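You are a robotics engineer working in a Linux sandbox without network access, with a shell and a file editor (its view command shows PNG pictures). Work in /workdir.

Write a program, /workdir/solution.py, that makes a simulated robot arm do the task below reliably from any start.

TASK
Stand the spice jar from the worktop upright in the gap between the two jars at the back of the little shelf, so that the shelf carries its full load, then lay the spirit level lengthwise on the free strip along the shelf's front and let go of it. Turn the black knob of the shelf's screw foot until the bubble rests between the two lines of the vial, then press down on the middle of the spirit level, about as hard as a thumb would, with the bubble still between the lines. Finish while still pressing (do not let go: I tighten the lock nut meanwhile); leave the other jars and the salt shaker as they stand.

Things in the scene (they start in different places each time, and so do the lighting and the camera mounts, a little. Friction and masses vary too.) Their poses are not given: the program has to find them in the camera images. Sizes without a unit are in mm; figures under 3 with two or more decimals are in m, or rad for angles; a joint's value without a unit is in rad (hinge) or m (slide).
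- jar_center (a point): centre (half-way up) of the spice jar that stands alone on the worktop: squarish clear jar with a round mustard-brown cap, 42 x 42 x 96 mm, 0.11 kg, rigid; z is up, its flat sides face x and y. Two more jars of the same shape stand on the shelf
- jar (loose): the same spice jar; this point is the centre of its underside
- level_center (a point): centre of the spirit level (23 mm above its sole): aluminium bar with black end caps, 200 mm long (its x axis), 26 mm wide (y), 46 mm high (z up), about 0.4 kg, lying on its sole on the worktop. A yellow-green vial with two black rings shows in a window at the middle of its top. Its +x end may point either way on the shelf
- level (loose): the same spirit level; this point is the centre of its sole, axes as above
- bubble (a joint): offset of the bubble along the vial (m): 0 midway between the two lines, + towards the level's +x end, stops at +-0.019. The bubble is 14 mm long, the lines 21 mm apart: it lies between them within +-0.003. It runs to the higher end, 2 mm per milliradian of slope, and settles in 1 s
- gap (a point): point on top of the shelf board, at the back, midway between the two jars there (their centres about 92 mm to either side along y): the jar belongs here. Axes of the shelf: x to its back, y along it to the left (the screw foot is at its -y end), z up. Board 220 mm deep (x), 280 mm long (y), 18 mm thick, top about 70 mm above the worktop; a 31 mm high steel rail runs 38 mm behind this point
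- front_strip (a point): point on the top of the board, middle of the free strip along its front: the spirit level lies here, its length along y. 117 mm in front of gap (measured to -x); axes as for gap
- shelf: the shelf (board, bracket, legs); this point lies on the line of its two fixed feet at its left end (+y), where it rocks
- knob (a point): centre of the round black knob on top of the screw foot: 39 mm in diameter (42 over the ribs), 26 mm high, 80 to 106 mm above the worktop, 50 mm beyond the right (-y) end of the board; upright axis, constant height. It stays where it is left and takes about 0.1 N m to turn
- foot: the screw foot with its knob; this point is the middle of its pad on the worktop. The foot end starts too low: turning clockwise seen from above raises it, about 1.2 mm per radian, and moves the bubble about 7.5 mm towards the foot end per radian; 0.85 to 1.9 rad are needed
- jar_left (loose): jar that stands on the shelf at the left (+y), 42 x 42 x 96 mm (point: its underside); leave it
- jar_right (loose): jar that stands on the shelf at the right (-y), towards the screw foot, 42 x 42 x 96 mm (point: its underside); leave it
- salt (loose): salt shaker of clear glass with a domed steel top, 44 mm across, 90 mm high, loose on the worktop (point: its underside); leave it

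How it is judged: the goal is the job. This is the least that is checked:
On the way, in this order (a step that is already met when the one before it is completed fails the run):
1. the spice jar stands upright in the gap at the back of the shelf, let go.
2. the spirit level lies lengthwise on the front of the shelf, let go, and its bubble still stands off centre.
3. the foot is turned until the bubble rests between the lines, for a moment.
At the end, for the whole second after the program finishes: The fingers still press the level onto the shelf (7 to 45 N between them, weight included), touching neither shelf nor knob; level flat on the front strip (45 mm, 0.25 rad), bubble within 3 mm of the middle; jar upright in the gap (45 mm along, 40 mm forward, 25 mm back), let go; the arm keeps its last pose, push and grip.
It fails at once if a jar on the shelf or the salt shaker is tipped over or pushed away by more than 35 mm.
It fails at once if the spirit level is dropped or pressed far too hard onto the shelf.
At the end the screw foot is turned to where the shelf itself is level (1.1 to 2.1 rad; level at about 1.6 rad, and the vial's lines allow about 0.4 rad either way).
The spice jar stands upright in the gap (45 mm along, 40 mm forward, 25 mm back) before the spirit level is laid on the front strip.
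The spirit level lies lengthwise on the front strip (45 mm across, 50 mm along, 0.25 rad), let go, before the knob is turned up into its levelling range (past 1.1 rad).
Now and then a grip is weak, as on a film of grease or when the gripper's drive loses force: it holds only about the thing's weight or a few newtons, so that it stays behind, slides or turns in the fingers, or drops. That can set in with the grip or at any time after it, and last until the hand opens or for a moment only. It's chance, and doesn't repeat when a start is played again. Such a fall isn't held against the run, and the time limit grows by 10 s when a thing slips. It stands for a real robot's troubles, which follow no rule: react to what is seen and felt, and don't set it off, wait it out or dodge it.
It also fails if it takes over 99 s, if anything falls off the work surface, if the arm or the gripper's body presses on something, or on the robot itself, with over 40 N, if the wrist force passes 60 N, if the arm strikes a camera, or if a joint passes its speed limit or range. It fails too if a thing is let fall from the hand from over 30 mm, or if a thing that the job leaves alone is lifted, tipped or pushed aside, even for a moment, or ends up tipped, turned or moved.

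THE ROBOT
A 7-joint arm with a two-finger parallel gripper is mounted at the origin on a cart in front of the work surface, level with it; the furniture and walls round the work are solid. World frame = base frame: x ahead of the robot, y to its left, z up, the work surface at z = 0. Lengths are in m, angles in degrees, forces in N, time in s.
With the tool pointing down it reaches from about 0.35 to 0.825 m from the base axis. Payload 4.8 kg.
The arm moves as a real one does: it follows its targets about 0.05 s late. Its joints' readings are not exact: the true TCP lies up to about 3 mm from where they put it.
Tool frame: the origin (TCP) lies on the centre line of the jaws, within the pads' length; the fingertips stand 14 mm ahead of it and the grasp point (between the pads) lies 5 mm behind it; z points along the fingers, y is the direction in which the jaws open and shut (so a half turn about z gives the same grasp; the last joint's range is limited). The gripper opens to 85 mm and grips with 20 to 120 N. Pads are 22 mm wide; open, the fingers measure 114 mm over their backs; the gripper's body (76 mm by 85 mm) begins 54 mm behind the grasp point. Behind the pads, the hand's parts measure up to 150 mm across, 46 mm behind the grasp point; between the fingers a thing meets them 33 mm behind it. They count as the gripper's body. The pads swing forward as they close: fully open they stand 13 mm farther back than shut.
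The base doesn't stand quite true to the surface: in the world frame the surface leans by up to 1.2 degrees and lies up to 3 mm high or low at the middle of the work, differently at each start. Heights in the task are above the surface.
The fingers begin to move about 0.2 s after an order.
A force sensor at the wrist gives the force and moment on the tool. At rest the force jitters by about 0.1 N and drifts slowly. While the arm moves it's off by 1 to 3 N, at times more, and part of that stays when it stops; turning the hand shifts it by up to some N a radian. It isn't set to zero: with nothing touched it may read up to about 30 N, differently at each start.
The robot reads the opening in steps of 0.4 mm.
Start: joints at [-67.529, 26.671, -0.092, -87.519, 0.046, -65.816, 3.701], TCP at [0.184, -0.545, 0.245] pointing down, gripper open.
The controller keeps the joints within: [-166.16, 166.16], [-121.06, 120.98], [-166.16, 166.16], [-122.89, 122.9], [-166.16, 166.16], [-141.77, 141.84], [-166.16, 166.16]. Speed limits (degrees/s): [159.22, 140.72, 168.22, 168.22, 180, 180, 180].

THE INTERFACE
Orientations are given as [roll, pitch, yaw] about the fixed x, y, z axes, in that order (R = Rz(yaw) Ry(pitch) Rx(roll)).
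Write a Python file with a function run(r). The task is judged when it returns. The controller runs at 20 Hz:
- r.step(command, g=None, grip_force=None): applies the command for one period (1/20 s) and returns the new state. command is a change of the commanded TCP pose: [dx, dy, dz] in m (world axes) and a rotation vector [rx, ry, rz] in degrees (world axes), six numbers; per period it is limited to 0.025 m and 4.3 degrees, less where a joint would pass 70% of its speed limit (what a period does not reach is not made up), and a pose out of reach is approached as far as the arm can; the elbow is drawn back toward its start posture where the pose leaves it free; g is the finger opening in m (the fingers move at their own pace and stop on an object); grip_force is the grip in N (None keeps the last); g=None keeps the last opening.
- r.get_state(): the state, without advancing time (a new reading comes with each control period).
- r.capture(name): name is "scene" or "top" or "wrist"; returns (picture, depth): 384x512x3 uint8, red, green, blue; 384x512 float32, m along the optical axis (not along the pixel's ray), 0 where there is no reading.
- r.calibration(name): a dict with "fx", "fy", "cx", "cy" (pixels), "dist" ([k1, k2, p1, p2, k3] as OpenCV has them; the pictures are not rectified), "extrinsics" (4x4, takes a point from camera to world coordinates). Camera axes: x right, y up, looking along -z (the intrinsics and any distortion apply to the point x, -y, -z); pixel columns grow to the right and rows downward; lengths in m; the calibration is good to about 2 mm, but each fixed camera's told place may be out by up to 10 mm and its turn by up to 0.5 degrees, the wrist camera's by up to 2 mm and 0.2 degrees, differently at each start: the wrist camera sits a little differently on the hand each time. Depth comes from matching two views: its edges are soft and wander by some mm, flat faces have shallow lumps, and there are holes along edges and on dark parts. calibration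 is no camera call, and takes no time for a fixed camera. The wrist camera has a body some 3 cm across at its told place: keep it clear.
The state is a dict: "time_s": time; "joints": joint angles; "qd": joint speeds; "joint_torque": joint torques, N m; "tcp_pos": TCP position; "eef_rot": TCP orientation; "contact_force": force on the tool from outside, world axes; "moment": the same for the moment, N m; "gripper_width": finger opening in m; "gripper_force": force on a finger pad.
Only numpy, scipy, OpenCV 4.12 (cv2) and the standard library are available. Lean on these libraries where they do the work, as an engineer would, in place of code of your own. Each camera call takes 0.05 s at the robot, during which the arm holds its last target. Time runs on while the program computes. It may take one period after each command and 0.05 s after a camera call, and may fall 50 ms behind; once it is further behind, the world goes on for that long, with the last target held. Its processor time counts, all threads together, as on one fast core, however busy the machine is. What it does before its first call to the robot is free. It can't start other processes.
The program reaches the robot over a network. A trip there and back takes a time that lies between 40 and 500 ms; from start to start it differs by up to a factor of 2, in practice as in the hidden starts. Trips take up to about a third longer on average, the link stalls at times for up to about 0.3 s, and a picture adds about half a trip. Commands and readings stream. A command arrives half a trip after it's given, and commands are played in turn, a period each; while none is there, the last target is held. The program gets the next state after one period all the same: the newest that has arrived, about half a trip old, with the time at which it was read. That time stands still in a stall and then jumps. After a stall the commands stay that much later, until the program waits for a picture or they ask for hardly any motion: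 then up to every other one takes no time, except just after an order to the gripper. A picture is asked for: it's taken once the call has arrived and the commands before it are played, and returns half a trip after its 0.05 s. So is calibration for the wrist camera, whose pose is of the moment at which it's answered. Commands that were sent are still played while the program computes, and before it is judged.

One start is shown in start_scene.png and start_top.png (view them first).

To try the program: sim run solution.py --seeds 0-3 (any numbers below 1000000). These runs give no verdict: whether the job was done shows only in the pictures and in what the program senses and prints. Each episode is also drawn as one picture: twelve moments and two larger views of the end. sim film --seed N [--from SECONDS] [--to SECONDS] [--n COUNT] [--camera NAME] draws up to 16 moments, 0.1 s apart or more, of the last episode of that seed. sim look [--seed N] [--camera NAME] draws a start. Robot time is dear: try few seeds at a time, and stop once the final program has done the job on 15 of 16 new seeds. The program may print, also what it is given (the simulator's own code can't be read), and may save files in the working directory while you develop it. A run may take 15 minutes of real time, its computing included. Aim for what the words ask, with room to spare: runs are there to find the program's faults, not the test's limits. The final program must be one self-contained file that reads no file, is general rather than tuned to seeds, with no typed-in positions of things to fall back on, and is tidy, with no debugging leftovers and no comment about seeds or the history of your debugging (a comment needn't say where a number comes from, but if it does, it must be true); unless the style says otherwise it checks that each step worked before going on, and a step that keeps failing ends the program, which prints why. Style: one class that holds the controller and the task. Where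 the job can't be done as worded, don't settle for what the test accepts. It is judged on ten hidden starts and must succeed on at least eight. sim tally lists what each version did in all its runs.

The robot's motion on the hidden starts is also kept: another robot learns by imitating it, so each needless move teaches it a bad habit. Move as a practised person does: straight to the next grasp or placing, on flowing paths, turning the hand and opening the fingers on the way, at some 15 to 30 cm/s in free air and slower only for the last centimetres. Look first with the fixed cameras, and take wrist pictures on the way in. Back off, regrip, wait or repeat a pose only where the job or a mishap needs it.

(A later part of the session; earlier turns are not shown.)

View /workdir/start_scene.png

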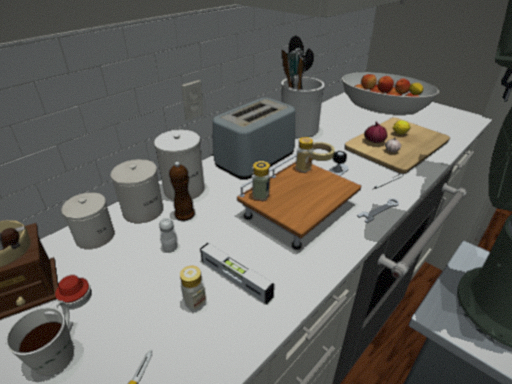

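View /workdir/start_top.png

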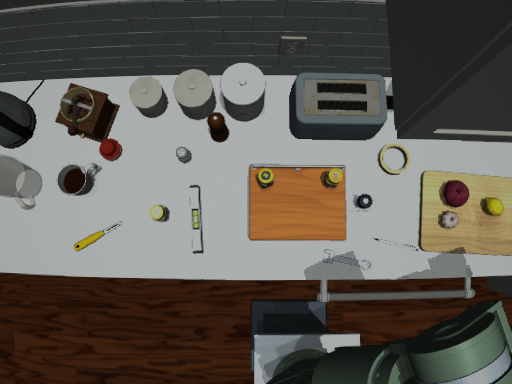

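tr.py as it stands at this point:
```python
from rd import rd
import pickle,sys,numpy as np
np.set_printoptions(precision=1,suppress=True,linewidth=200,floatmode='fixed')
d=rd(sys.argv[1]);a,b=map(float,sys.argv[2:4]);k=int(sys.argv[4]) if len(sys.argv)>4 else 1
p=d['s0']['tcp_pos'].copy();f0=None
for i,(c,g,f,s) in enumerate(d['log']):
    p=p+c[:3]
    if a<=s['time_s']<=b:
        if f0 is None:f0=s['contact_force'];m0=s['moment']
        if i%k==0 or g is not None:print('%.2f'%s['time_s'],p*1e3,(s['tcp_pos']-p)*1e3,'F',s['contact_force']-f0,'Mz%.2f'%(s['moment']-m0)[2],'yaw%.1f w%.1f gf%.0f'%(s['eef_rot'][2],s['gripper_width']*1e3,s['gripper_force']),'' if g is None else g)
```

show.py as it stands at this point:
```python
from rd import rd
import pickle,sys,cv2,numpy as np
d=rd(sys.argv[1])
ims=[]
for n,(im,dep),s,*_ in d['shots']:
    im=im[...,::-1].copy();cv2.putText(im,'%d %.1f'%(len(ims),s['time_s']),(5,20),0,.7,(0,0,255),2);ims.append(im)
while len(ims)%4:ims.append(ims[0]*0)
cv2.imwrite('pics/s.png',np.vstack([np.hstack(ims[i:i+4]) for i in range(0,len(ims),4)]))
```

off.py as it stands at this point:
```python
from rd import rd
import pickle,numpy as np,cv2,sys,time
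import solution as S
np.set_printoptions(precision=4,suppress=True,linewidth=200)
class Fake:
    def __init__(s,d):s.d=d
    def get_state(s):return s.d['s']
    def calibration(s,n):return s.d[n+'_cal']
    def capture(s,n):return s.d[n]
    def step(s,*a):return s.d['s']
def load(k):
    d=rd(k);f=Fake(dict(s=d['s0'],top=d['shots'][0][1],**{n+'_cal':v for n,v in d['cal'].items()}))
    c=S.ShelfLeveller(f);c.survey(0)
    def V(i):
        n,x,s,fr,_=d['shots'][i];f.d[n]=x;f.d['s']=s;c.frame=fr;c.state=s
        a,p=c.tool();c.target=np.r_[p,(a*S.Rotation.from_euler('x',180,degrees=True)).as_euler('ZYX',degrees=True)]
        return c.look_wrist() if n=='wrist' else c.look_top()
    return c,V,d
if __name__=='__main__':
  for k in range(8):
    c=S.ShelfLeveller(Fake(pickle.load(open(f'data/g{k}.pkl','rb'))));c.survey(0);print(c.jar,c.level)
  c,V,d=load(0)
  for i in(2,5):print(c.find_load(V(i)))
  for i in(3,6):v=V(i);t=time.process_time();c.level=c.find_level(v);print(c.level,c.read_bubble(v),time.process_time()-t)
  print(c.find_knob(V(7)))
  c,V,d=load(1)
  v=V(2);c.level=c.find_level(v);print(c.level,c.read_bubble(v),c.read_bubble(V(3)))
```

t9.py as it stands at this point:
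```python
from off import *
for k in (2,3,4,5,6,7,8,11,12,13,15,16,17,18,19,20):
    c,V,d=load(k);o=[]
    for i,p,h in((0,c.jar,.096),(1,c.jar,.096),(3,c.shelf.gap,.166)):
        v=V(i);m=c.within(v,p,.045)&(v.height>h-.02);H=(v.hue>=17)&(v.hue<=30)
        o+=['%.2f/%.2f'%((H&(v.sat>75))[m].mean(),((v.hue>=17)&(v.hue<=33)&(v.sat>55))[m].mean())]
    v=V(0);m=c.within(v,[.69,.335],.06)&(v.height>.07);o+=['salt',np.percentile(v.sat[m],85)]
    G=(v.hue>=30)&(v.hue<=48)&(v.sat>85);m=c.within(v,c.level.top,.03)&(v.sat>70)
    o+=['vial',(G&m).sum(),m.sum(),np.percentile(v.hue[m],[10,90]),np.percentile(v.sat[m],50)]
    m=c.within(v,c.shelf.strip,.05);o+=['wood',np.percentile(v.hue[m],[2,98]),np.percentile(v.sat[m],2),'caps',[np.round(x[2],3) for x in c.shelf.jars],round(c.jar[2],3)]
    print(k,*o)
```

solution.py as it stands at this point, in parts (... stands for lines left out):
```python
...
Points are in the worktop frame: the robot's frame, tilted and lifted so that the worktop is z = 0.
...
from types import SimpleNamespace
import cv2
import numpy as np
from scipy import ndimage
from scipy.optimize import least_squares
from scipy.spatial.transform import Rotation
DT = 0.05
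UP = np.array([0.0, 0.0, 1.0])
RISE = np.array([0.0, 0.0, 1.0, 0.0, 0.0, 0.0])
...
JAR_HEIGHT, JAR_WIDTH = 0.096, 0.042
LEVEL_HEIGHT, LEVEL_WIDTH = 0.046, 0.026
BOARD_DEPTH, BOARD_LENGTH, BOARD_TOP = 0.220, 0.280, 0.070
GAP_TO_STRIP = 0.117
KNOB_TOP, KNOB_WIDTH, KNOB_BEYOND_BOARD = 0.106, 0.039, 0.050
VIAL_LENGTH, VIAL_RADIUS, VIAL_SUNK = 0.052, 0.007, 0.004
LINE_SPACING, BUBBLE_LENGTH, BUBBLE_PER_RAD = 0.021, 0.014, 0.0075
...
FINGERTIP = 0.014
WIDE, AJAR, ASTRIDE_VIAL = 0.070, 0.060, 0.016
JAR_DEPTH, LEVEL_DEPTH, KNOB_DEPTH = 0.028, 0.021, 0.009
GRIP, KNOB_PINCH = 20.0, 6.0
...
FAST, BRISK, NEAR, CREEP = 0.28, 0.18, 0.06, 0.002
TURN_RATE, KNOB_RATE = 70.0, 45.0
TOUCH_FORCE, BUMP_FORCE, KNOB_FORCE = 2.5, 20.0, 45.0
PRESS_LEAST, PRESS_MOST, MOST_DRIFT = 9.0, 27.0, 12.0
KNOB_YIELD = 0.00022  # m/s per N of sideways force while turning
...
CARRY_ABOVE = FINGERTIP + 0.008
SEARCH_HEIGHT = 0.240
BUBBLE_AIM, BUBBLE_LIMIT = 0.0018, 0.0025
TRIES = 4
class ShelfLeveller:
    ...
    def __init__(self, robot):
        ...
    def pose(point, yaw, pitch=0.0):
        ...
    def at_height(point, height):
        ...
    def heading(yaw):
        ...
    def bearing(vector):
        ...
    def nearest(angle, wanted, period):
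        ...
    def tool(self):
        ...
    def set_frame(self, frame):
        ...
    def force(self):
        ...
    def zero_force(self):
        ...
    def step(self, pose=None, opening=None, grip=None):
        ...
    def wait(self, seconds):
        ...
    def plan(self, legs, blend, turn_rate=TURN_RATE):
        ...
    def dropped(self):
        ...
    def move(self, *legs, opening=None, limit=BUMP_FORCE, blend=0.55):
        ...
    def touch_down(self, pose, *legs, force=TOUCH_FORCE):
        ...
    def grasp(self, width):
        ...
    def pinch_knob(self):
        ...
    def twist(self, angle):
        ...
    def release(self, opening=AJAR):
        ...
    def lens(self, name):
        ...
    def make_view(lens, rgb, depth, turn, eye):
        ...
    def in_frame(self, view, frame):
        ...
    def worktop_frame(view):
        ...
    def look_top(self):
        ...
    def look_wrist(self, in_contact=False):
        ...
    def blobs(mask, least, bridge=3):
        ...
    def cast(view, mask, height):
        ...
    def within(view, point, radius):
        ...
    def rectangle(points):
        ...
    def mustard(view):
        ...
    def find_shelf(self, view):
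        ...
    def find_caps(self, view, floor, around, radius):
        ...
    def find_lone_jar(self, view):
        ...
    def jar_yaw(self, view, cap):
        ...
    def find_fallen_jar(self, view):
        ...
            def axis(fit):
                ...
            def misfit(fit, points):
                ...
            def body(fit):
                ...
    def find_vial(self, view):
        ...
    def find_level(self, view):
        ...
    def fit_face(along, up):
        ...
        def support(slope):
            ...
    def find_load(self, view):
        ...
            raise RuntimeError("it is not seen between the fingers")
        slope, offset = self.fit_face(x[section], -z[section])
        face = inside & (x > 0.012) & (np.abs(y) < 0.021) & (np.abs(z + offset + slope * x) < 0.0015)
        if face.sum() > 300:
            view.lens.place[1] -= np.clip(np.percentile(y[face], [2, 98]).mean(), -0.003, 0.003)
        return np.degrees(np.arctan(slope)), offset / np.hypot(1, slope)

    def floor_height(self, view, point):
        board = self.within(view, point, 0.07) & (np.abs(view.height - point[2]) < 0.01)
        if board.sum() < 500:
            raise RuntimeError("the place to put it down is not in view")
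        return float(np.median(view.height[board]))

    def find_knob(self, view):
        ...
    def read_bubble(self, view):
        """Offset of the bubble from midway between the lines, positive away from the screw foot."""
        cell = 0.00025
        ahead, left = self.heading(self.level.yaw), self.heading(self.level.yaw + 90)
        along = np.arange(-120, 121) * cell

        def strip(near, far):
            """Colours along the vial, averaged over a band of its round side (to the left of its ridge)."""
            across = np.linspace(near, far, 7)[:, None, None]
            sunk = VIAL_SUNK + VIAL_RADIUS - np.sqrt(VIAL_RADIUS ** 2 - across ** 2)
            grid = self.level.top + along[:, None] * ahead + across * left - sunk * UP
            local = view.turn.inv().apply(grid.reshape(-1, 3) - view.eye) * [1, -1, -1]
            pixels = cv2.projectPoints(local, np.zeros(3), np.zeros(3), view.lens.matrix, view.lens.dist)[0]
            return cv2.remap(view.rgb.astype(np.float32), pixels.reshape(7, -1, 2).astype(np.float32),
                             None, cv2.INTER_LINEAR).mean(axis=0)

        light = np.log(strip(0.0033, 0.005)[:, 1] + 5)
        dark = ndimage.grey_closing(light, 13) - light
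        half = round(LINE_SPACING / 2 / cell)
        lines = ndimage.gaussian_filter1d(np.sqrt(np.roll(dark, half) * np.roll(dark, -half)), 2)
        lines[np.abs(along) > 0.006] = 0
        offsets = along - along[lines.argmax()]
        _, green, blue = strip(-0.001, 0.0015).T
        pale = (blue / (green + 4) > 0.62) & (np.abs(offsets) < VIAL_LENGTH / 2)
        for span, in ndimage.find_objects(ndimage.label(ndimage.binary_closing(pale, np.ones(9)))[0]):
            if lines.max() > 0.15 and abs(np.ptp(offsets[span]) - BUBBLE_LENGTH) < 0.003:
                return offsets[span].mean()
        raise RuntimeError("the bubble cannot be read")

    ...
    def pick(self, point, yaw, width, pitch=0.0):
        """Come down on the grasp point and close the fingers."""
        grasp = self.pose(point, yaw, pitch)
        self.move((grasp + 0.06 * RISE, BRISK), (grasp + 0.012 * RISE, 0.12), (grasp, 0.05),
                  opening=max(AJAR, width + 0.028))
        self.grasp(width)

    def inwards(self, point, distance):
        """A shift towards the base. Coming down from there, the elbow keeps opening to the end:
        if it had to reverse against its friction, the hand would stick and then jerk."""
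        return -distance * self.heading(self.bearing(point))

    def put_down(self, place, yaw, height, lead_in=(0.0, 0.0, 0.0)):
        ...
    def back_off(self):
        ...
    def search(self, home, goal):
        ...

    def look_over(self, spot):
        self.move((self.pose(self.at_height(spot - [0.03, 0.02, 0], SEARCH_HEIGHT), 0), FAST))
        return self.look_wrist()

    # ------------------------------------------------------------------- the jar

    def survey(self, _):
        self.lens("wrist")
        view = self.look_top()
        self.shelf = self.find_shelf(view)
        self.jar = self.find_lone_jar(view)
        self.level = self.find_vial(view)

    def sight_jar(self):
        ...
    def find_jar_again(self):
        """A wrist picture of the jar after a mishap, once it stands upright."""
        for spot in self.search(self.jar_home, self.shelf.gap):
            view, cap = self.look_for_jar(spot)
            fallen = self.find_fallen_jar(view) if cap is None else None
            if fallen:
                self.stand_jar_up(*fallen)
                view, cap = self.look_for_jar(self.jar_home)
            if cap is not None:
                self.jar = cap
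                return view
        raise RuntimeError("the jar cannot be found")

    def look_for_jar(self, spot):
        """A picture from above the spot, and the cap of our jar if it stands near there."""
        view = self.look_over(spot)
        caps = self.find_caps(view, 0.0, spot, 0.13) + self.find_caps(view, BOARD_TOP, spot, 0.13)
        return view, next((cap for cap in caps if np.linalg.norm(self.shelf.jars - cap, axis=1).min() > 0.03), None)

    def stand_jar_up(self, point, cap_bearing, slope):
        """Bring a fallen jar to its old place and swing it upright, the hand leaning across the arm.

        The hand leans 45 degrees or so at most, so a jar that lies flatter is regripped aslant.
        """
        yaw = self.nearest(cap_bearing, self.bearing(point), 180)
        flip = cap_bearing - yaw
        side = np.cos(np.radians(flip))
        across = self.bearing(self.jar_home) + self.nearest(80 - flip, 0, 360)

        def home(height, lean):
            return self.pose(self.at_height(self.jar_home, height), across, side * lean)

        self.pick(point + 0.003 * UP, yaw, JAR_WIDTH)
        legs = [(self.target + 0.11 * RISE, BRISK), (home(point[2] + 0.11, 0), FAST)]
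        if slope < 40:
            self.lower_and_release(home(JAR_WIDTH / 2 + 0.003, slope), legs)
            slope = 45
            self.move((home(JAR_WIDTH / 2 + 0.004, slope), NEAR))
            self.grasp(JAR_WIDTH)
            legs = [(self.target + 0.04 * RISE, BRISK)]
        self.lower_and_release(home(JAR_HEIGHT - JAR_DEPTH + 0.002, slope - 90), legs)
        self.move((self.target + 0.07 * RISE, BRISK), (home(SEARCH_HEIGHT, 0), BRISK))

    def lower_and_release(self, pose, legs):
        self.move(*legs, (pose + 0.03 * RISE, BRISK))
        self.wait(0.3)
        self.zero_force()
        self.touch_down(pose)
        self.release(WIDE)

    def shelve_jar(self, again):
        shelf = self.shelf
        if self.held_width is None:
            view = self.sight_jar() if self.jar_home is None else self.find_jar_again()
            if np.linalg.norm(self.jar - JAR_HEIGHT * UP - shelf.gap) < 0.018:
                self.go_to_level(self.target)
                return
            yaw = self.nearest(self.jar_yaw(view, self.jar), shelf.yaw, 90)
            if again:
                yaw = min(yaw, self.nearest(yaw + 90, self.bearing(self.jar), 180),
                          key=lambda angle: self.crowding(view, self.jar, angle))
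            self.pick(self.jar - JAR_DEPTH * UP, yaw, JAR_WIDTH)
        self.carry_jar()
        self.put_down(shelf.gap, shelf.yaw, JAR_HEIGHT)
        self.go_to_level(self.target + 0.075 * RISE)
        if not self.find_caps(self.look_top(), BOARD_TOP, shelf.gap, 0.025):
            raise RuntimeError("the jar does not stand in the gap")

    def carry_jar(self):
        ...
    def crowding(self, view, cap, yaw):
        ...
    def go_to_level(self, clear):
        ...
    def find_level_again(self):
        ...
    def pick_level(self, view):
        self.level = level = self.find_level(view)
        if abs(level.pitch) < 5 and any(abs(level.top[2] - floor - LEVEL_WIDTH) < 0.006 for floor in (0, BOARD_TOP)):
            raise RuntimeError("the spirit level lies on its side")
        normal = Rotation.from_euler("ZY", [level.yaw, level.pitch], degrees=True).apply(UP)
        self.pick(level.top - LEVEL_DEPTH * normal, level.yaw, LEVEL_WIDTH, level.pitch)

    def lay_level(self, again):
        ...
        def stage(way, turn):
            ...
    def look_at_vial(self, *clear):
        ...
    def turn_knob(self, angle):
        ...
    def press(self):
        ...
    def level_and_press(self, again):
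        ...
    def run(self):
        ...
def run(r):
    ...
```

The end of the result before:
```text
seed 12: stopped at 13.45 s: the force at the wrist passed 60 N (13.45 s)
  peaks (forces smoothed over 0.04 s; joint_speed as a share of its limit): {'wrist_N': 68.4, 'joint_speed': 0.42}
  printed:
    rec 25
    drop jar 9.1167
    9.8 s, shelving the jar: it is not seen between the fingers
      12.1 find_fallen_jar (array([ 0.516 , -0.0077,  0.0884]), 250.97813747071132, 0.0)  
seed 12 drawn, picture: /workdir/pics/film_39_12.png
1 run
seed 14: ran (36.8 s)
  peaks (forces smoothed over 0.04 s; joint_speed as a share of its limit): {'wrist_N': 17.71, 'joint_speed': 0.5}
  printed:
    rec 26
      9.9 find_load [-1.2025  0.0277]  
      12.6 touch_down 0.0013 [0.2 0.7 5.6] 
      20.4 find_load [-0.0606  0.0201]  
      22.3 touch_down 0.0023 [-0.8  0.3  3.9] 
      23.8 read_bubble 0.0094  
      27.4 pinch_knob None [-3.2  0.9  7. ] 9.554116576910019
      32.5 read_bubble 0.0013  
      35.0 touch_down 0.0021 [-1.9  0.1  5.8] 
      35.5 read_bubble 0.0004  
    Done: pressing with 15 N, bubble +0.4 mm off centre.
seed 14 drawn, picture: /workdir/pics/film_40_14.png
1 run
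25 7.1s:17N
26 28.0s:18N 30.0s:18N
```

```bash
cd /workdir; python3 tr.py 26 27.4 31 3; python3 tr.py 25 12.9 14 2; python3 show.py 25; cat > t9.py <<'E'
from off import *
c,V,d=load(26);o=[]
for i in(8,9,10,11):
    v=V(i)
    if i==8:c.level=c.find_level(v)
    print(c.read_bubble(v));o.append(cv2.resize(v.rgb[80:320,190:310,::-1],None,fx=3.5,fy=3.5))
cv2.imwrite('pics/a.png',np.hstack(o))
E
python3 t9.py
```

View /workdir/pics/s.png

View /workdir/pics/a.png

```text
27.43 [ 537.2 -133.0  101.7] [-0.5  0.1 -0.5] F [0.0 0.0 0.0] Mz0.00 yaw91.6 w38.5 gf10 
27.57 [ 537.1 -133.0  101.7] [-0.4  0.1 -0.5] F [-0.5 -0.1  1.4] Mz-0.00 yaw91.6 w38.5 gf10 
27.73 [ 537.0 -133.0  101.7] [-0.3  0.0 -0.5] F [-0.7 -0.1  1.7] Mz0.05 yaw91.5 w38.5 gf10 
27.88 [ 536.9 -132.9  101.7] [-0.1  0.0 -0.5] F [-0.4  0.2  1.2] Mz0.05 yaw90.9 w38.5 gf10 
28.02 [ 536.7 -132.8  101.7] [ 0.1 -0.4 -0.2] F [ -1.2   2.9 -17.9] Mz0.05 yaw89.1 w38.5 gf9 
28.18 [ 536.6 -132.7  101.7] [ 0.3 -1.5  1.4] F [ -4.6   1.8 -19.5] Mz0.03 yaw85.4 w38.5 gf9 
28.32 [ 536.3 -132.6  101.7] [ 0.6 -2.0  1.8] F [-10.0   2.8 -14.1] Mz0.03 yaw80.2 w38.5 gf10 
28.48 [ 535.8 -132.5  101.7] [ 1.0 -2.4  1.6] F [-11.7   2.2  -4.9] Mz0.04 yaw73.9 w38.5 gf11 
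28.62 [ 535.3 -132.5  101.7] [ 1.3 -2.4  1.6] F [-10.0   1.1  -7.8] Mz0.02 yaw67.2 w38.5 gf10 
28.77 [ 534.9 -132.4  101.7] [ 1.6 -2.4  1.6] F [-7.9  1.8 -9.0] Mz-0.00 yaw60.5 w38.5 gf10 
28.92 [ 534.5 -132.3  101.7] [ 1.9 -2.4  1.6] F [-6.4  1.2 -9.9] Mz-0.02 yaw54.1 w38.5 gf10 
29.07 [ 534.2 -132.3  101.7] [ 2.1 -2.4  1.7] F [ -6.4   1.0 -10.5] Mz-0.03 yaw47.0 w38.5 gf10 
29.23 [ 533.9 -132.2  101.7] [ 2.2 -2.4  1.6] F [ -3.6   0.1 -10.9] Mz-0.03 yaw40.2 w38.5 gf10 
29.37 [ 533.7 -132.1  101.7] [ 2.4 -2.3  1.6] F [ -3.9   2.2 -11.6] Mz-0.04 yaw34.1 w38.5 gf10 
29.52 [ 533.5 -132.1  101.7] [ 2.5 -2.4  1.6] F [-2.3  2.1 -8.5] Mz-0.04 yaw28.4 w38.5 gf10 
29.68 [ 533.3 -132.0  101.7] [ 2.7 -2.4  1.6] F [-2.0  2.6 -7.4] Mz-0.05 yaw23.9 w38.5 gf10 
29.82 [ 533.2 -131.9  101.7] [ 2.8 -2.4  1.6] F [-1.5  2.1 -8.9] Mz-0.06 yaw21.3 w38.5 gf10 
29.98 [ 533.0 -131.8  101.7] [ 3.2 -2.1  1.5] F [ -5.0 -11.2   1.1] Mz-0.21 yaw20.0 w38.5 gf10 
30.12 [ 532.8 -132.0  101.7] [ 4.1 -1.7  1.0] F [-7.5 -9.7  5.3] Mz-0.24 yaw19.8 w38.5 gf11 0.06
30.27 [ 532.8 -132.0  101.7] [ 5.3 -1.3  1.2] F [ -7.2  -8.3 -10.5] Mz-0.25 yaw19.8 w38.5 gf10 
30.43 [ 532.8 -132.0  101.7] [ 5.6 -0.5  1.4] F [ 2.5 -1.4 -5.9] Mz-0.14 yaw19.8 w47.0 gf0 
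30.57 [ 532.8 -132.0  103.5] [ 3.9 -0.0 -0.6] F [ 3.5 -1.7 -6.2] Mz-0.15 yaw20.0 w59.9 gf0 
30.72 [ 532.8 -132.0  114.9] [  1.9  -0.4 -10.9] F [ 3.4 -1.6 -6.7] Mz-0.15 yaw20.0 w59.9 gf0 
30.88 [ 533.5 -132.1  137.7] [ -2.5  -0.2 -23.7] F [ 2.1 -1.7 -6.7] Mz-0.15 yaw20.5 w59.9 gf0 
13.03 [506.3  21.8 186.3] [-5.6 12.9 16.3] F [-1.1 -1.0  1.0] Mz-0.03 yaw31.1 w69.9 gf0 
13.13 [508.5  13.9 177.6] [-5.0 17.5 21.4] F [-2.0  1.7  1.6] Mz-0.05 yaw36.3 w69.9 gf0 
13.23 [510.6   6.3 168.9] [-4.2 18.0 23.0] F [-0.4 -1.4  1.5] Mz-0.11 yaw43.3 w69.9 gf0 
13.33 [512.4  -0.3 159.7] [-4.4 16.3 23.0] F [-0.1  1.6  0.6] Mz-0.17 yaw50.2 w69.9 gf0 
0.0012500000000000002
0.0003750000000000001
0.0003750000000000001
0.0003750000000000001
```

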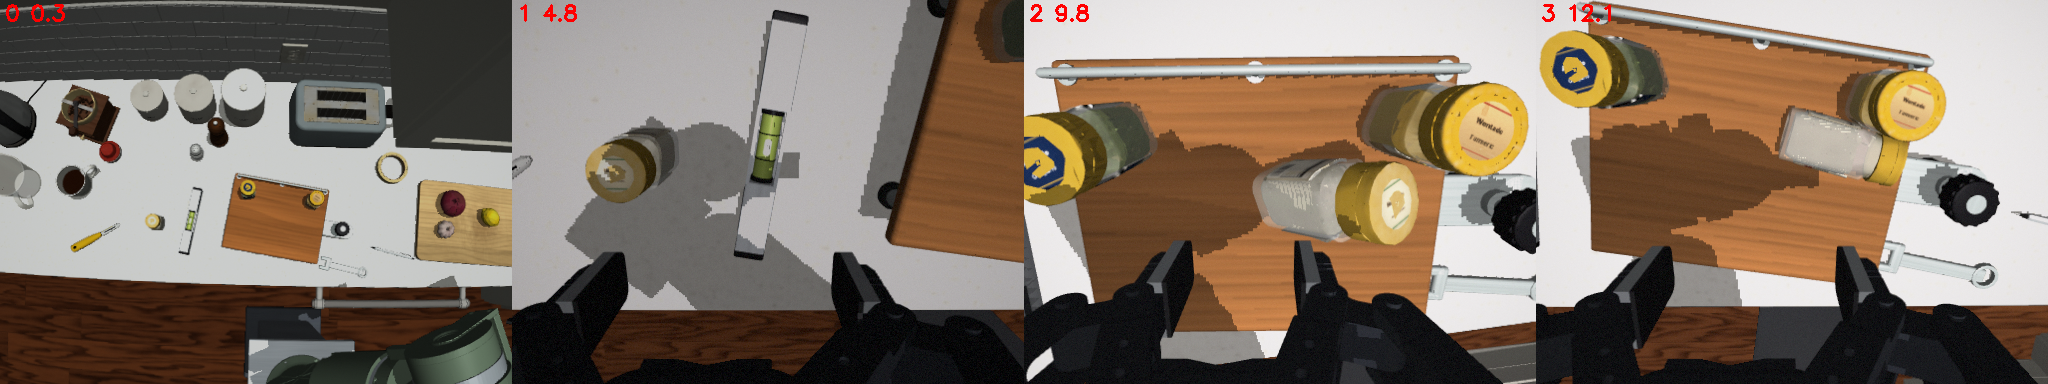

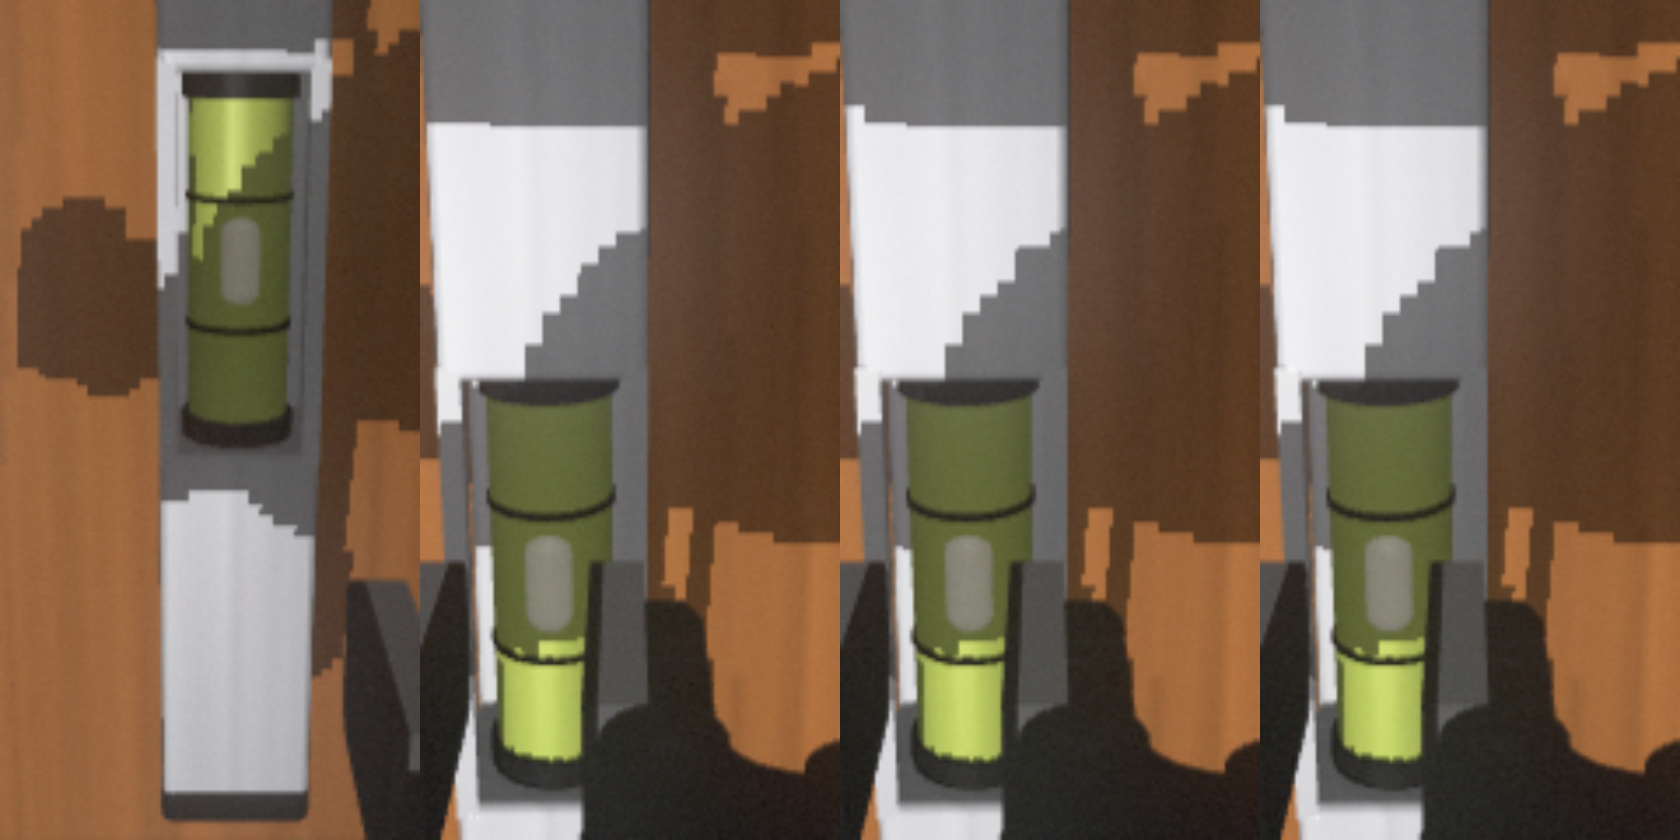

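```bash
cd /workdir; cp solution.py old.py; python3 - <<'E'
exec(open('ed.py').read())
i=s.index("        light = np.log(strip");j=s.index('        raise RuntimeError("the bubble cannot be read")')
s=s[:i]+'''        flank, ridge = strip(0.0033, 0.005), strip(-0.001, 0.0015)
        light = np.log(flank[:, 1] + 5)
        reach = 5
        dark = np.clip(np.minimum(np.roll(light, reach), np.roll(light, -reach)) - light, 0, None)
        half = round(LINE_SPACING / 2 / cell)
        lines = ndimage.gaussian_filter1d(np.sqrt(np.roll(dark, half) * np.roll(dark, -half)), 1.5)
        lines[np.abs(along) > 0.006] = 0
        offsets = along - along[lines.argmax()]

        # The bubble is where the ridge has lost its colour; unlike brightness, that survives shadows.
        inside = np.abs(offsets) < VIAL_LENGTH / 2 - 0.001
        colour = 1 - ridge[:, 2] / (ridge[:, 1] + 1)
        pale = inside & (colour < 0.5 * np.percentile(colour[inside], 65) + 0.04)
        pale = ndimage.binary_closing(ndimage.binary_opening(pale, np.ones(3)), np.ones(9))
        self.dbg = flank, ridge, offsets, pale, lines.max()
        for span, in ndimage.find_objects(ndimage.label(pale)[0]):
            if lines.max() > 0.1 and abs(np.ptp(offsets[span]) - BUBBLE_LENGTH) < 0.003:
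                return offsets[span].mean()
'''+s[j:]
save()
E
cat > t9.py <<'E'
from off import *
import old
rows=[]
for k in (3,4,5,6,7,8,11,12,13,14,15,16,17,18,19,20,23,26):
    c,V,d=load(k);o=[];n=0
    for i,x in enumerate(d['shots']):
        p=x[2]['tcp_pos'];
        if x[0]!='wrist' or not(-.04<p[1]<.16 and 60<x[2]['eef_rot'][2]<120) or p[2]>.2 or .02<x[2]['gripper_width']<.03:continue
        v=V(i)
        if c.target[2]>.15:c.level=c.find_level(v);n=0
        else:
            n+=1
            if n>1:continue
        r=[]
        for f in(old.ShelfLeveller.read_bubble,S.ShelfLeveller.read_bubble):
            try:r.append('%.1f'%(f(c,v)*1e3))
            except RuntimeError:r.append('X')
        fl,ri,of,pale,lm=c.dbg;o.append('/'.join(r)+'(%.1f,%.2f)'%(pale.sum()*.25,lm))
        a=np.vstack([np.tile(fl,(5,1,1)),np.tile(ri,(5,1,1)),np.zeros((4,241,3))]);a[10:12,pale]=255;a[12:13,abs(abs(of)-.0105)<1e-4]=(255,0,0);rows.append(a)
    print(k,*o)
while len(rows)%3:rows.append(rows[0]*0)
n=len(rows)//3
cv2.imwrite('pics/a.png',cv2.resize(np.hstack([np.vstack(rows[i*n:i*n+n]) for i in range(3)])[...,::-1].astype(np.uint8),None,fx=2.7,fy=4,interpolation=0))
E
python3 t9.py
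```

View /workdir/pics/a.png

```text
3 12.0/12.0(13.8,0.49) 0.9/0.9(12.5,0.44) X/X(0.0,0.07) 1.0/1.0(11.8,0.27) 0.8/X(12.0,0.09)
4 8.2/8.1(14.0,0.75) -0.5/-0.5(13.2,0.74) -0.9/-0.8(12.2,0.67)
5 13.9/13.8(13.8,0.78) 1.1/1.0(13.8,0.62) 1.0/0.9(13.5,0.99)
6 9.6/9.6(14.0,0.58) 0.6/0.7(13.8,0.60) 0.9/0.8(13.8,0.73)
7 13.6/13.8(13.8,0.75) 0.9/0.8(13.8,0.63) 0.6/0.6(13.0,0.95)
8 6.8/6.8(13.8,0.66) 0.1/0.1(14.0,0.81) 0.2/0.2(13.8,0.99)
11 12.2/12.2(13.8,0.70) -1.9/-1.9(14.0,0.76) -1.3/-1.1(14.0,0.67) -1.3/-1.2(13.8,0.84)
12 9.0/9.0(13.8,0.48) 8.7/9.0(13.8,0.48) 8.9/9.0(13.8,0.49) 8.6/8.8(13.8,0.50)
13 7.6/7.6(13.5,0.67) -1.2/-1.2(13.8,0.62) -1.5/-1.4(13.5,1.05)
14 8.0/8.1(14.0,0.67) -1.8/-1.7(13.8,0.68) -1.0/-1.0(13.8,0.73) -0.9/-1.0(13.8,0.93)
15 13.3/13.3(13.8,0.69) -1.0/-1.0(13.8,0.59) -1.0/-1.0(13.8,0.93)
16 10.4/10.4(14.0,0.77) -0.4/-0.4(13.5,0.64) -0.8/-0.6(13.5,0.90)
17 14.0/14.0(13.8,0.54) 1.1/1.1(14.0,0.55) 0.9/1.2(13.8,0.65)
18 11.5/11.6(14.0,0.71) 1.5/1.6(14.0,0.59) 1.4/1.4(14.0,0.90)
19 9.5/9.5(13.8,0.43) -1.3/-1.2(13.8,0.47) -1.6/-1.6(13.0,0.51)
20 9.9/10.0(13.8,0.55) 0.5/0.5(13.8,0.44) 0.3/0.3(13.8,0.60)
23 9.5/9.5(13.8,0.48) -1.5/-1.5(13.8,0.49) -1.9/-1.9(13.0,0.46)
26 9.4/9.5(13.8,0.46) 1.3/1.2(13.8,0.48) 0.4/0.4(12.5,0.49)
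```

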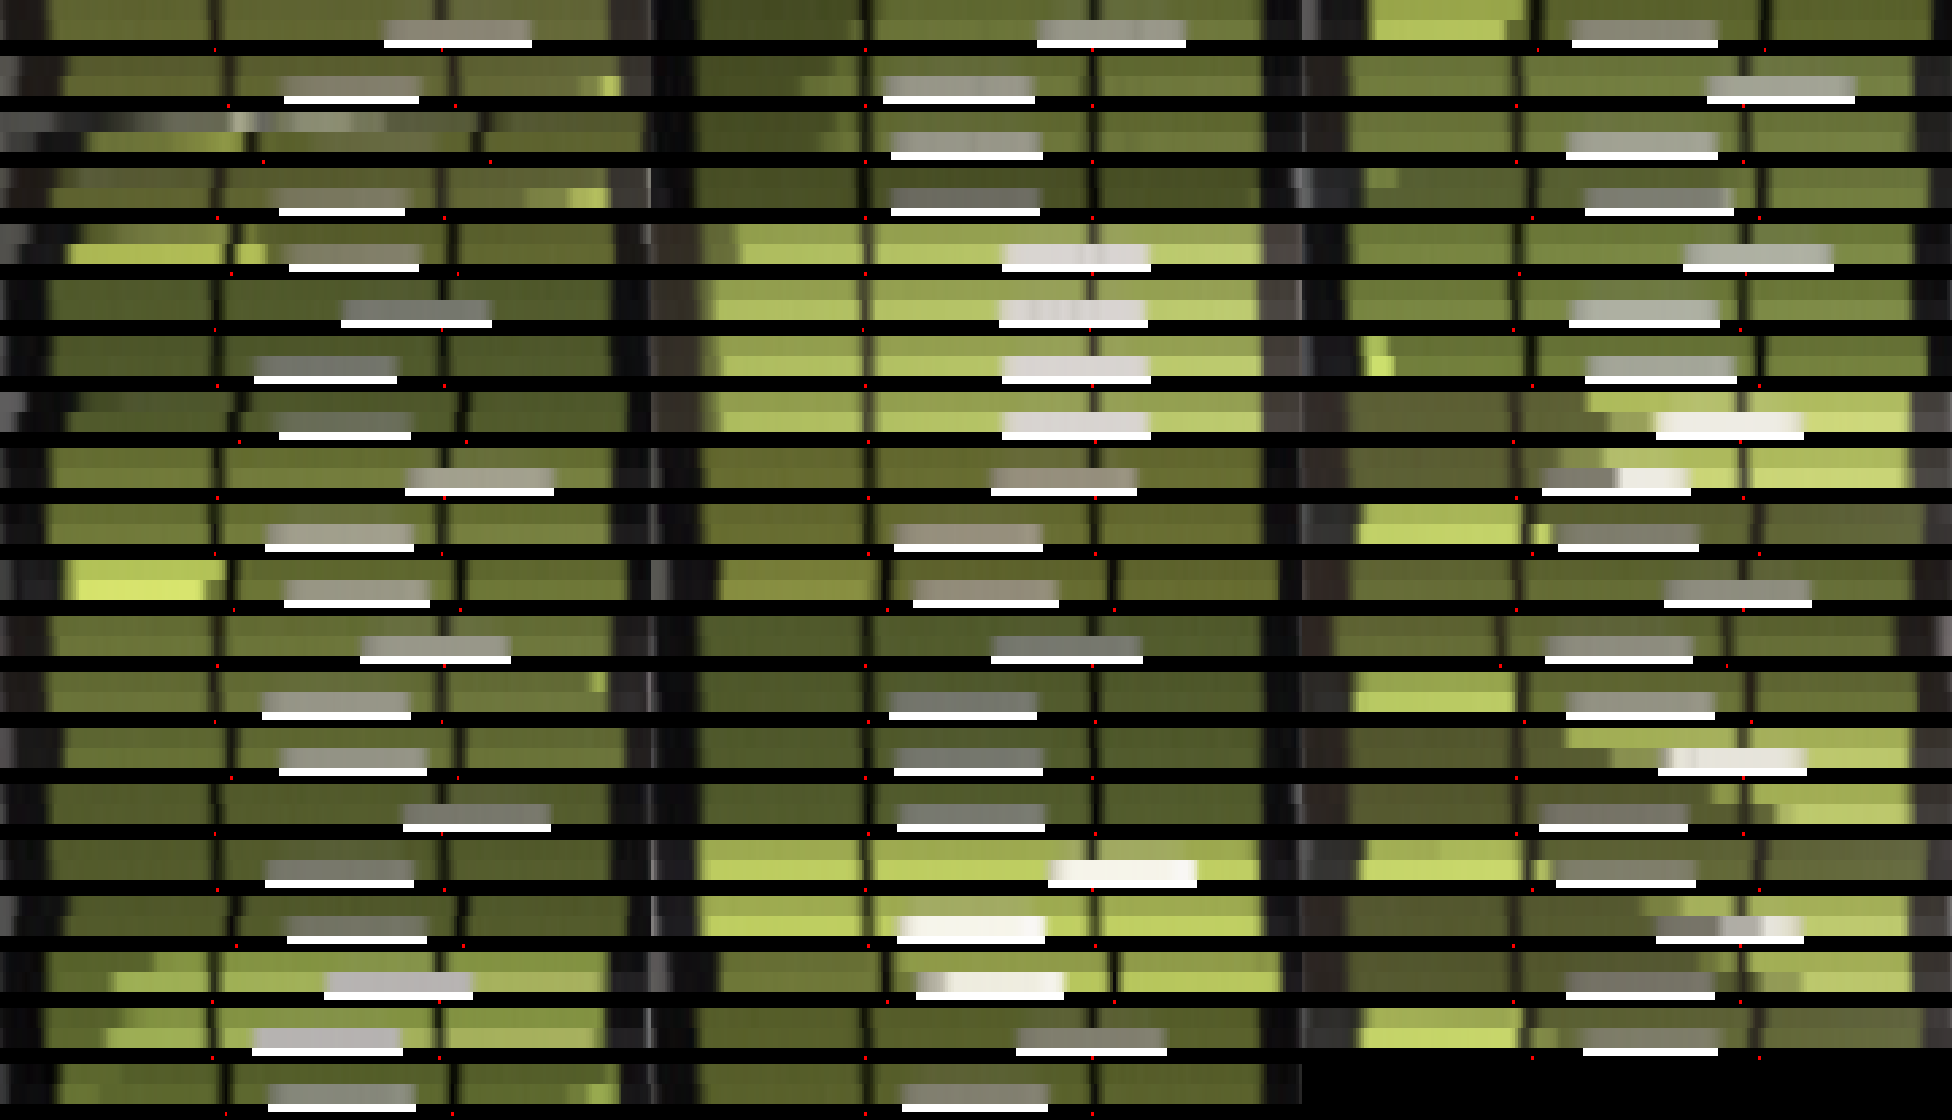

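```bash
cd /workdir; python3 - <<'E'
exec(open('ed.py').read())
i=s.index("        flank, ridge = strip");j=s.index("        offsets = along - along[lines")
s=s[:i]+'''        # The lines are read on the ridge, or on the flank if the bubble hides one of them there.
        ridge, flank = strip(-0.001, 0.0015), strip(0.0033, 0.005)
        half = round(LINE_SPACING / 2 / cell)
        for band in (ridge, flank):
            light = np.log(band[:, 1] + 5)
            dark = np.clip(np.minimum(np.roll(light, 5), np.roll(light, -5)) - light, 0, None)
            lines = ndimage.gaussian_filter1d(np.sqrt(np.roll(dark, half) * np.roll(dark, -half)), 1.5)
            lines[np.abs(along) > 0.006] = 0
            if lines.max() > 0.3:
                break
'''+s[j:]
repf('crowding','    # ------','')
rep('''    def floor_height(self''','''    def crowding(self, view, grasp):
        """How many points of the picture lie where the open hand would be at the grasp pose."""
        points = view.points[view.height < BOARD_TOP + JAR_HEIGHT + 0.015] - grasp[:3]
        local = Rotation.from_euler("ZYX", grasp[3:], degrees=True).inv().apply(points)
        along, across, up = np.abs(local[:, 0]), np.abs(local[:, 1]), local[:, 2]
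        fingers = (up > -FINGERTIP) & (along < 0.014) & (across > 0.031) & (across < 0.052)
        body = (up > 0.042) & (along < 0.04) & (across < 0.072)
        return np.count_nonzero(fingers | body)

    def floor_height(self''')
repf('pick','    def inwards','''    def pick(self, view, grasps, width):
        """Come down on the first of the grasp poses that has room for the hand, and close the fingers."""
        grasp = next((pose for pose in grasps if self.crowding(view, pose) < 80), None)
        if grasp is None:
            raise RuntimeError("there is no room for the hand beside it")
        hover = grasp + 0.06 * RISE
        if np.hypot(*(grasp[:2] - self.shelf.gap[:2])) < BOARD_LENGTH / 2:
            hover[2] = max(hover[2], BOARD_TOP + JAR_HEIGHT + CARRY_ABOVE)
        self.move((hover, BRISK), (grasp + 0.012 * RISE, 0.12), (grasp, 0.05), opening=max(AJAR, width + 0.028))
        self.grasp(width)

''')
rep('''            if again:
                yaw = min(yaw, self.nearest(yaw + 90, self.bearing(self.jar), 180),
                          key=lambda angle: self.crowding(view, self.jar, angle))
            self.pick(self.jar - JAR_DEPTH * UP, yaw, JAR_WIDTH)''','''            yaws = (yaw, self.nearest(yaw + 90, self.bearing(self.jar), 180))
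            self.pick(view, [self.pose(self.jar - JAR_DEPTH * UP, angle) for angle in yaws], JAR_WIDTH)''')
rep("def shelve_jar(self, again)","def shelve_jar(self, _again)");rep("def survey(self, _)","def survey(self, _again)")
rep("self.stand_jar_up(*fallen)","self.stand_jar_up(view, *fallen)");rep("def stand_jar_up(self, point","def stand_jar_up(self, view, point")
rep("self.pick(point + 0.003 * UP, yaw, JAR_WIDTH)","self.pick(view, [self.pose(point + 0.003 * UP, yaw)], JAR_WIDTH)")
rep("self.pick(level.top - LEVEL_DEPTH * normal, level.yaw, LEVEL_WIDTH, level.pitch)","self.pick(view, [self.pose(level.top - LEVEL_DEPTH * normal, level.yaw, level.pitch)], LEVEL_WIDTH)")
save()
E
sed -i 's/^while len(rows).*/sys.exit()/' t9.py; python3 t9.py; sed -i '/self.dbg/d' solution.py; cat > t10.py <<'E'
from off import *
for k,i in((22,2),(9,2),(10,2),(25,3)):
    c,V,d=load(k);v=V(i);p,y,sl=c.find_fallen_jar(v);print('fallen',k,c.crowding(v,c.pose(p+.003*S.UP,y)))
def lev(c,v):
    L=c.find_level(v);n=S.Rotation.from_euler("ZY",[L.yaw,L.pitch],degrees=True).apply(S.UP);return round(L.pitch),c.crowding(v,c.pose(L.top-.021*n,L.yaw,L.pitch))
c,V,d=load(23)
for i in(5,6,7):
    try:print(i,lev(c,V(i)))
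    except RuntimeError as e:print(i,e)
for k in (2,3,4,5,6,7,8,11,12,13,15,16,17,18,19,20):
    c,V,d=load(k);v=V(1);v=c.in_frame(v,c.worktop_frame(v));cap=c.find_caps(v,0,c.jar,.05)[0];y=c.nearest(c.jar_yaw(v,cap),0,90)
    print(k,round(y),c.crowding(v,c.pose(cap-.028*S.UP,y)),lev(c,V(4)),len(c.find_caps(V(3),.07,c.shelf.gap,.025)),end=' | ')
E
python3 t10.py; cat solution.py | sed -n '1,60p'; wc -l solution.py; awk 'length>120' solution.py
```

```text
3 12.0/12.0(13.8,0.49) 0.9/0.9(12.5,0.44) X/X(0.0,0.69) 1.0/1.2(11.8,0.48) 0.8/1.1(12.0,0.66)
4 8.2/8.1(14.0,0.75) -0.5/-0.5(13.2,0.57) -0.9/-0.3(12.2,0.92)
5 13.9/13.8(13.8,0.78) 1.1/1.0(13.8,0.77) 1.0/1.1(13.5,0.86)
6 9.6/9.6(14.0,0.58) 0.6/0.7(13.8,0.52) 0.9/0.8(13.8,0.74)
7 13.6/13.8(13.8,0.75) 0.9/0.8(13.8,0.63) 0.6/1.1(13.0,0.90)
8 6.8/6.8(13.8,0.66) 0.1/0.1(14.0,0.64) 0.2/0.2(13.8,1.09)
11 12.2/12.2(13.8,0.70) -1.9/-1.9(14.0,0.66) -1.3/-1.1(14.0,0.69) -1.3/-1.2(13.8,0.89)
12 9.0/9.0(13.8,0.48) 8.7/9.0(13.8,0.48) 8.9/9.0(13.8,0.49) 8.6/8.8(13.8,0.50)
13 7.6/7.6(13.5,0.67) -1.2/-1.2(13.8,0.74) -1.5/-1.1(13.5,0.99)
14 8.0/8.1(14.0,0.67) -1.8/-1.7(13.8,0.80) -1.0/-1.2(13.8,0.90) -0.9/-1.0(13.8,1.02)
15 13.3/13.3(13.8,0.69) -1.0/-1.0(13.8,0.54) -1.0/-1.0(13.8,1.08)
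16 10.4/10.4(14.0,0.77) -0.4/-0.6(13.5,0.77) -0.8/-0.6(13.5,0.89)
17 14.0/14.0(13.8,0.54) 1.1/0.9(14.0,0.52) 0.9/1.2(13.8,0.66)
18 11.5/11.6(14.0,0.71) 1.5/1.4(14.0,0.74) 1.4/1.4(14.0,0.89)
19 9.5/9.5(13.8,0.43) -1.3/-1.2(13.8,0.44) -1.6/-1.1(13.0,0.57)
20 9.9/10.0(13.8,0.55) 0.5/0.5(13.8,0.46) 0.3/0.5(13.8,0.63)
23 9.5/9.5(13.8,0.48) -1.5/-1.5(13.8,0.42) -1.9/-1.6(13.0,0.50)
26 9.4/9.5(13.8,0.46) 1.3/1.0(13.8,0.40) 0.4/0.9(12.5,0.47)
fallen 22 90
fallen 9 0
fallen 10 12
fallen 25 4658
5 the spirit level is not in view
6 (40, np.int64(12))
7 (40, np.int64(0))
2 22 70 (0, np.int64(2804)) 1 | 3 -18 53 (0, np.int64(2812)) 1 | 4 16 138 (0, np.int64(2619)) 1 | 5 -3 113 (0, np.int64(2298)) 1 | 6 22 39 (0, np.int64(2742)) 1 | 7 -8 70 (0, np.int64(2420)) 1 | 8 -18 62 (0, np.int64(2179)) 1 | 11 21 53 (0, np.int64(2490)) 1 | 12 -6 66 (0, np.int64(3369)) 1 | 13 -8 30 (0, np.int64(2565)) 1 | 15 8 23 (0, np.int64(2611)) 1 | 16 -13 80 (0, np.int64(2748)) 1 | 17 2 89 (0, np.int64(2519)) 1 | 18 1 56 (0, np.int64(2482)) 1 | 19 -9 55 (0, np.int64(2240)) 1 | 20 -6 44 (0, np.int64(2708)) 1 | """Shelve the spice jar, lay the spirit level on the shelf, level the shelf and press the level.

Points are in the worktop frame: the robot's frame, tilted and lifted so that the worktop is z = 0.
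A pose is [x, y, z, yaw, pitch, roll] in m and degrees; with zero angles the tool points down, the
jaws open along y and the wrist camera is on the +x side. A step that goes wrong raises RuntimeError.
"""
from types import SimpleNamespace

import cv2
import numpy as np
from scipy import ndimage
from scipy.optimize import least_squares
from scipy.spatial.transform import Rotation

DT = 0.05
UP = np.array([0.0, 0.0, 1.0])
RISE = np.array([0.0, 0.0, 1.0, 0.0, 0.0, 0.0])

# The things (m)
JAR_HEIGHT, JAR_WIDTH = 0.096, 0.042
LEVEL_HEIGHT, LEVEL_WIDTH = 0.046, 0.026
BOARD_DEPTH, BOARD_LENGTH, BOARD_TOP = 0.220, 0.280, 0.070
GAP_TO_STRIP = 0.117
KNOB_TOP, KNOB_WIDTH, KNOB_BEYOND_BOARD = 0.106, 0.039, 0.050
VIAL_LENGTH, VIAL_RADIUS, VIAL_SUNK = 0.052, 0.007, 0.004
LINE_SPACING, BUBBLE_LENGTH, BUBBLE_PER_RAD = 0.021, 0.014, 0.0075

# The hand: openings, and how far the TCP goes below a thing's top (m); grips (N)
FINGERTIP = 0.014
WIDE, AJAR, ASTRIDE_VIAL = 0.070, 0.060, 0.016
JAR_DEPTH, LEVEL_DEPTH, KNOB_DEPTH = 0.028, 0.021, 0.009
GRIP, KNOB_PINCH = 20.0, 6.0

# Speeds (m/s, degrees/s) and forces (N)
FAST, BRISK, NEAR, CREEP = 0.28, 0.18, 0.06, 0.002
TURN_RATE, KNOB_RATE = 70.0, 45.0
TOUCH_FORCE, BUMP_FORCE, KNOB_FORCE = 2.5, 20.0, 45.0
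PRESS_LEAST, PRESS_MOST, MOST_DRIFT = 9.0, 27.0, 12.0
KNOB_YIELD = 0.00022  # m/s per N of sideways force while turning

# Carried this far above its seat's top, a thing that drops there stays clear of the closing fingertips
CARRY_ABOVE = FINGERTIP + 0.008
SEARCH_HEIGHT = 0.240
BUBBLE_AIM, BUBBLE_LIMIT = 0.0018, 0.0025
TRIES = 4


class ShelfLeveller:
    """Arm control, vision and the steps of the job."""

    def __init__(self, robot):
        self.robot = robot
        self.state = robot.get_state()
        self.fresh = True
        self.lenses = {}
        self.frame = (Rotation.identity(), np.zeros(3))
        self.top_error = None
        attitude, point = self.tool()
        upright = attitude * Rotation.from_euler("x", 180, degrees=True)
        self.target = np.r_[point, upright.as_euler("ZYX", degrees=True)]
838 solution.py
```

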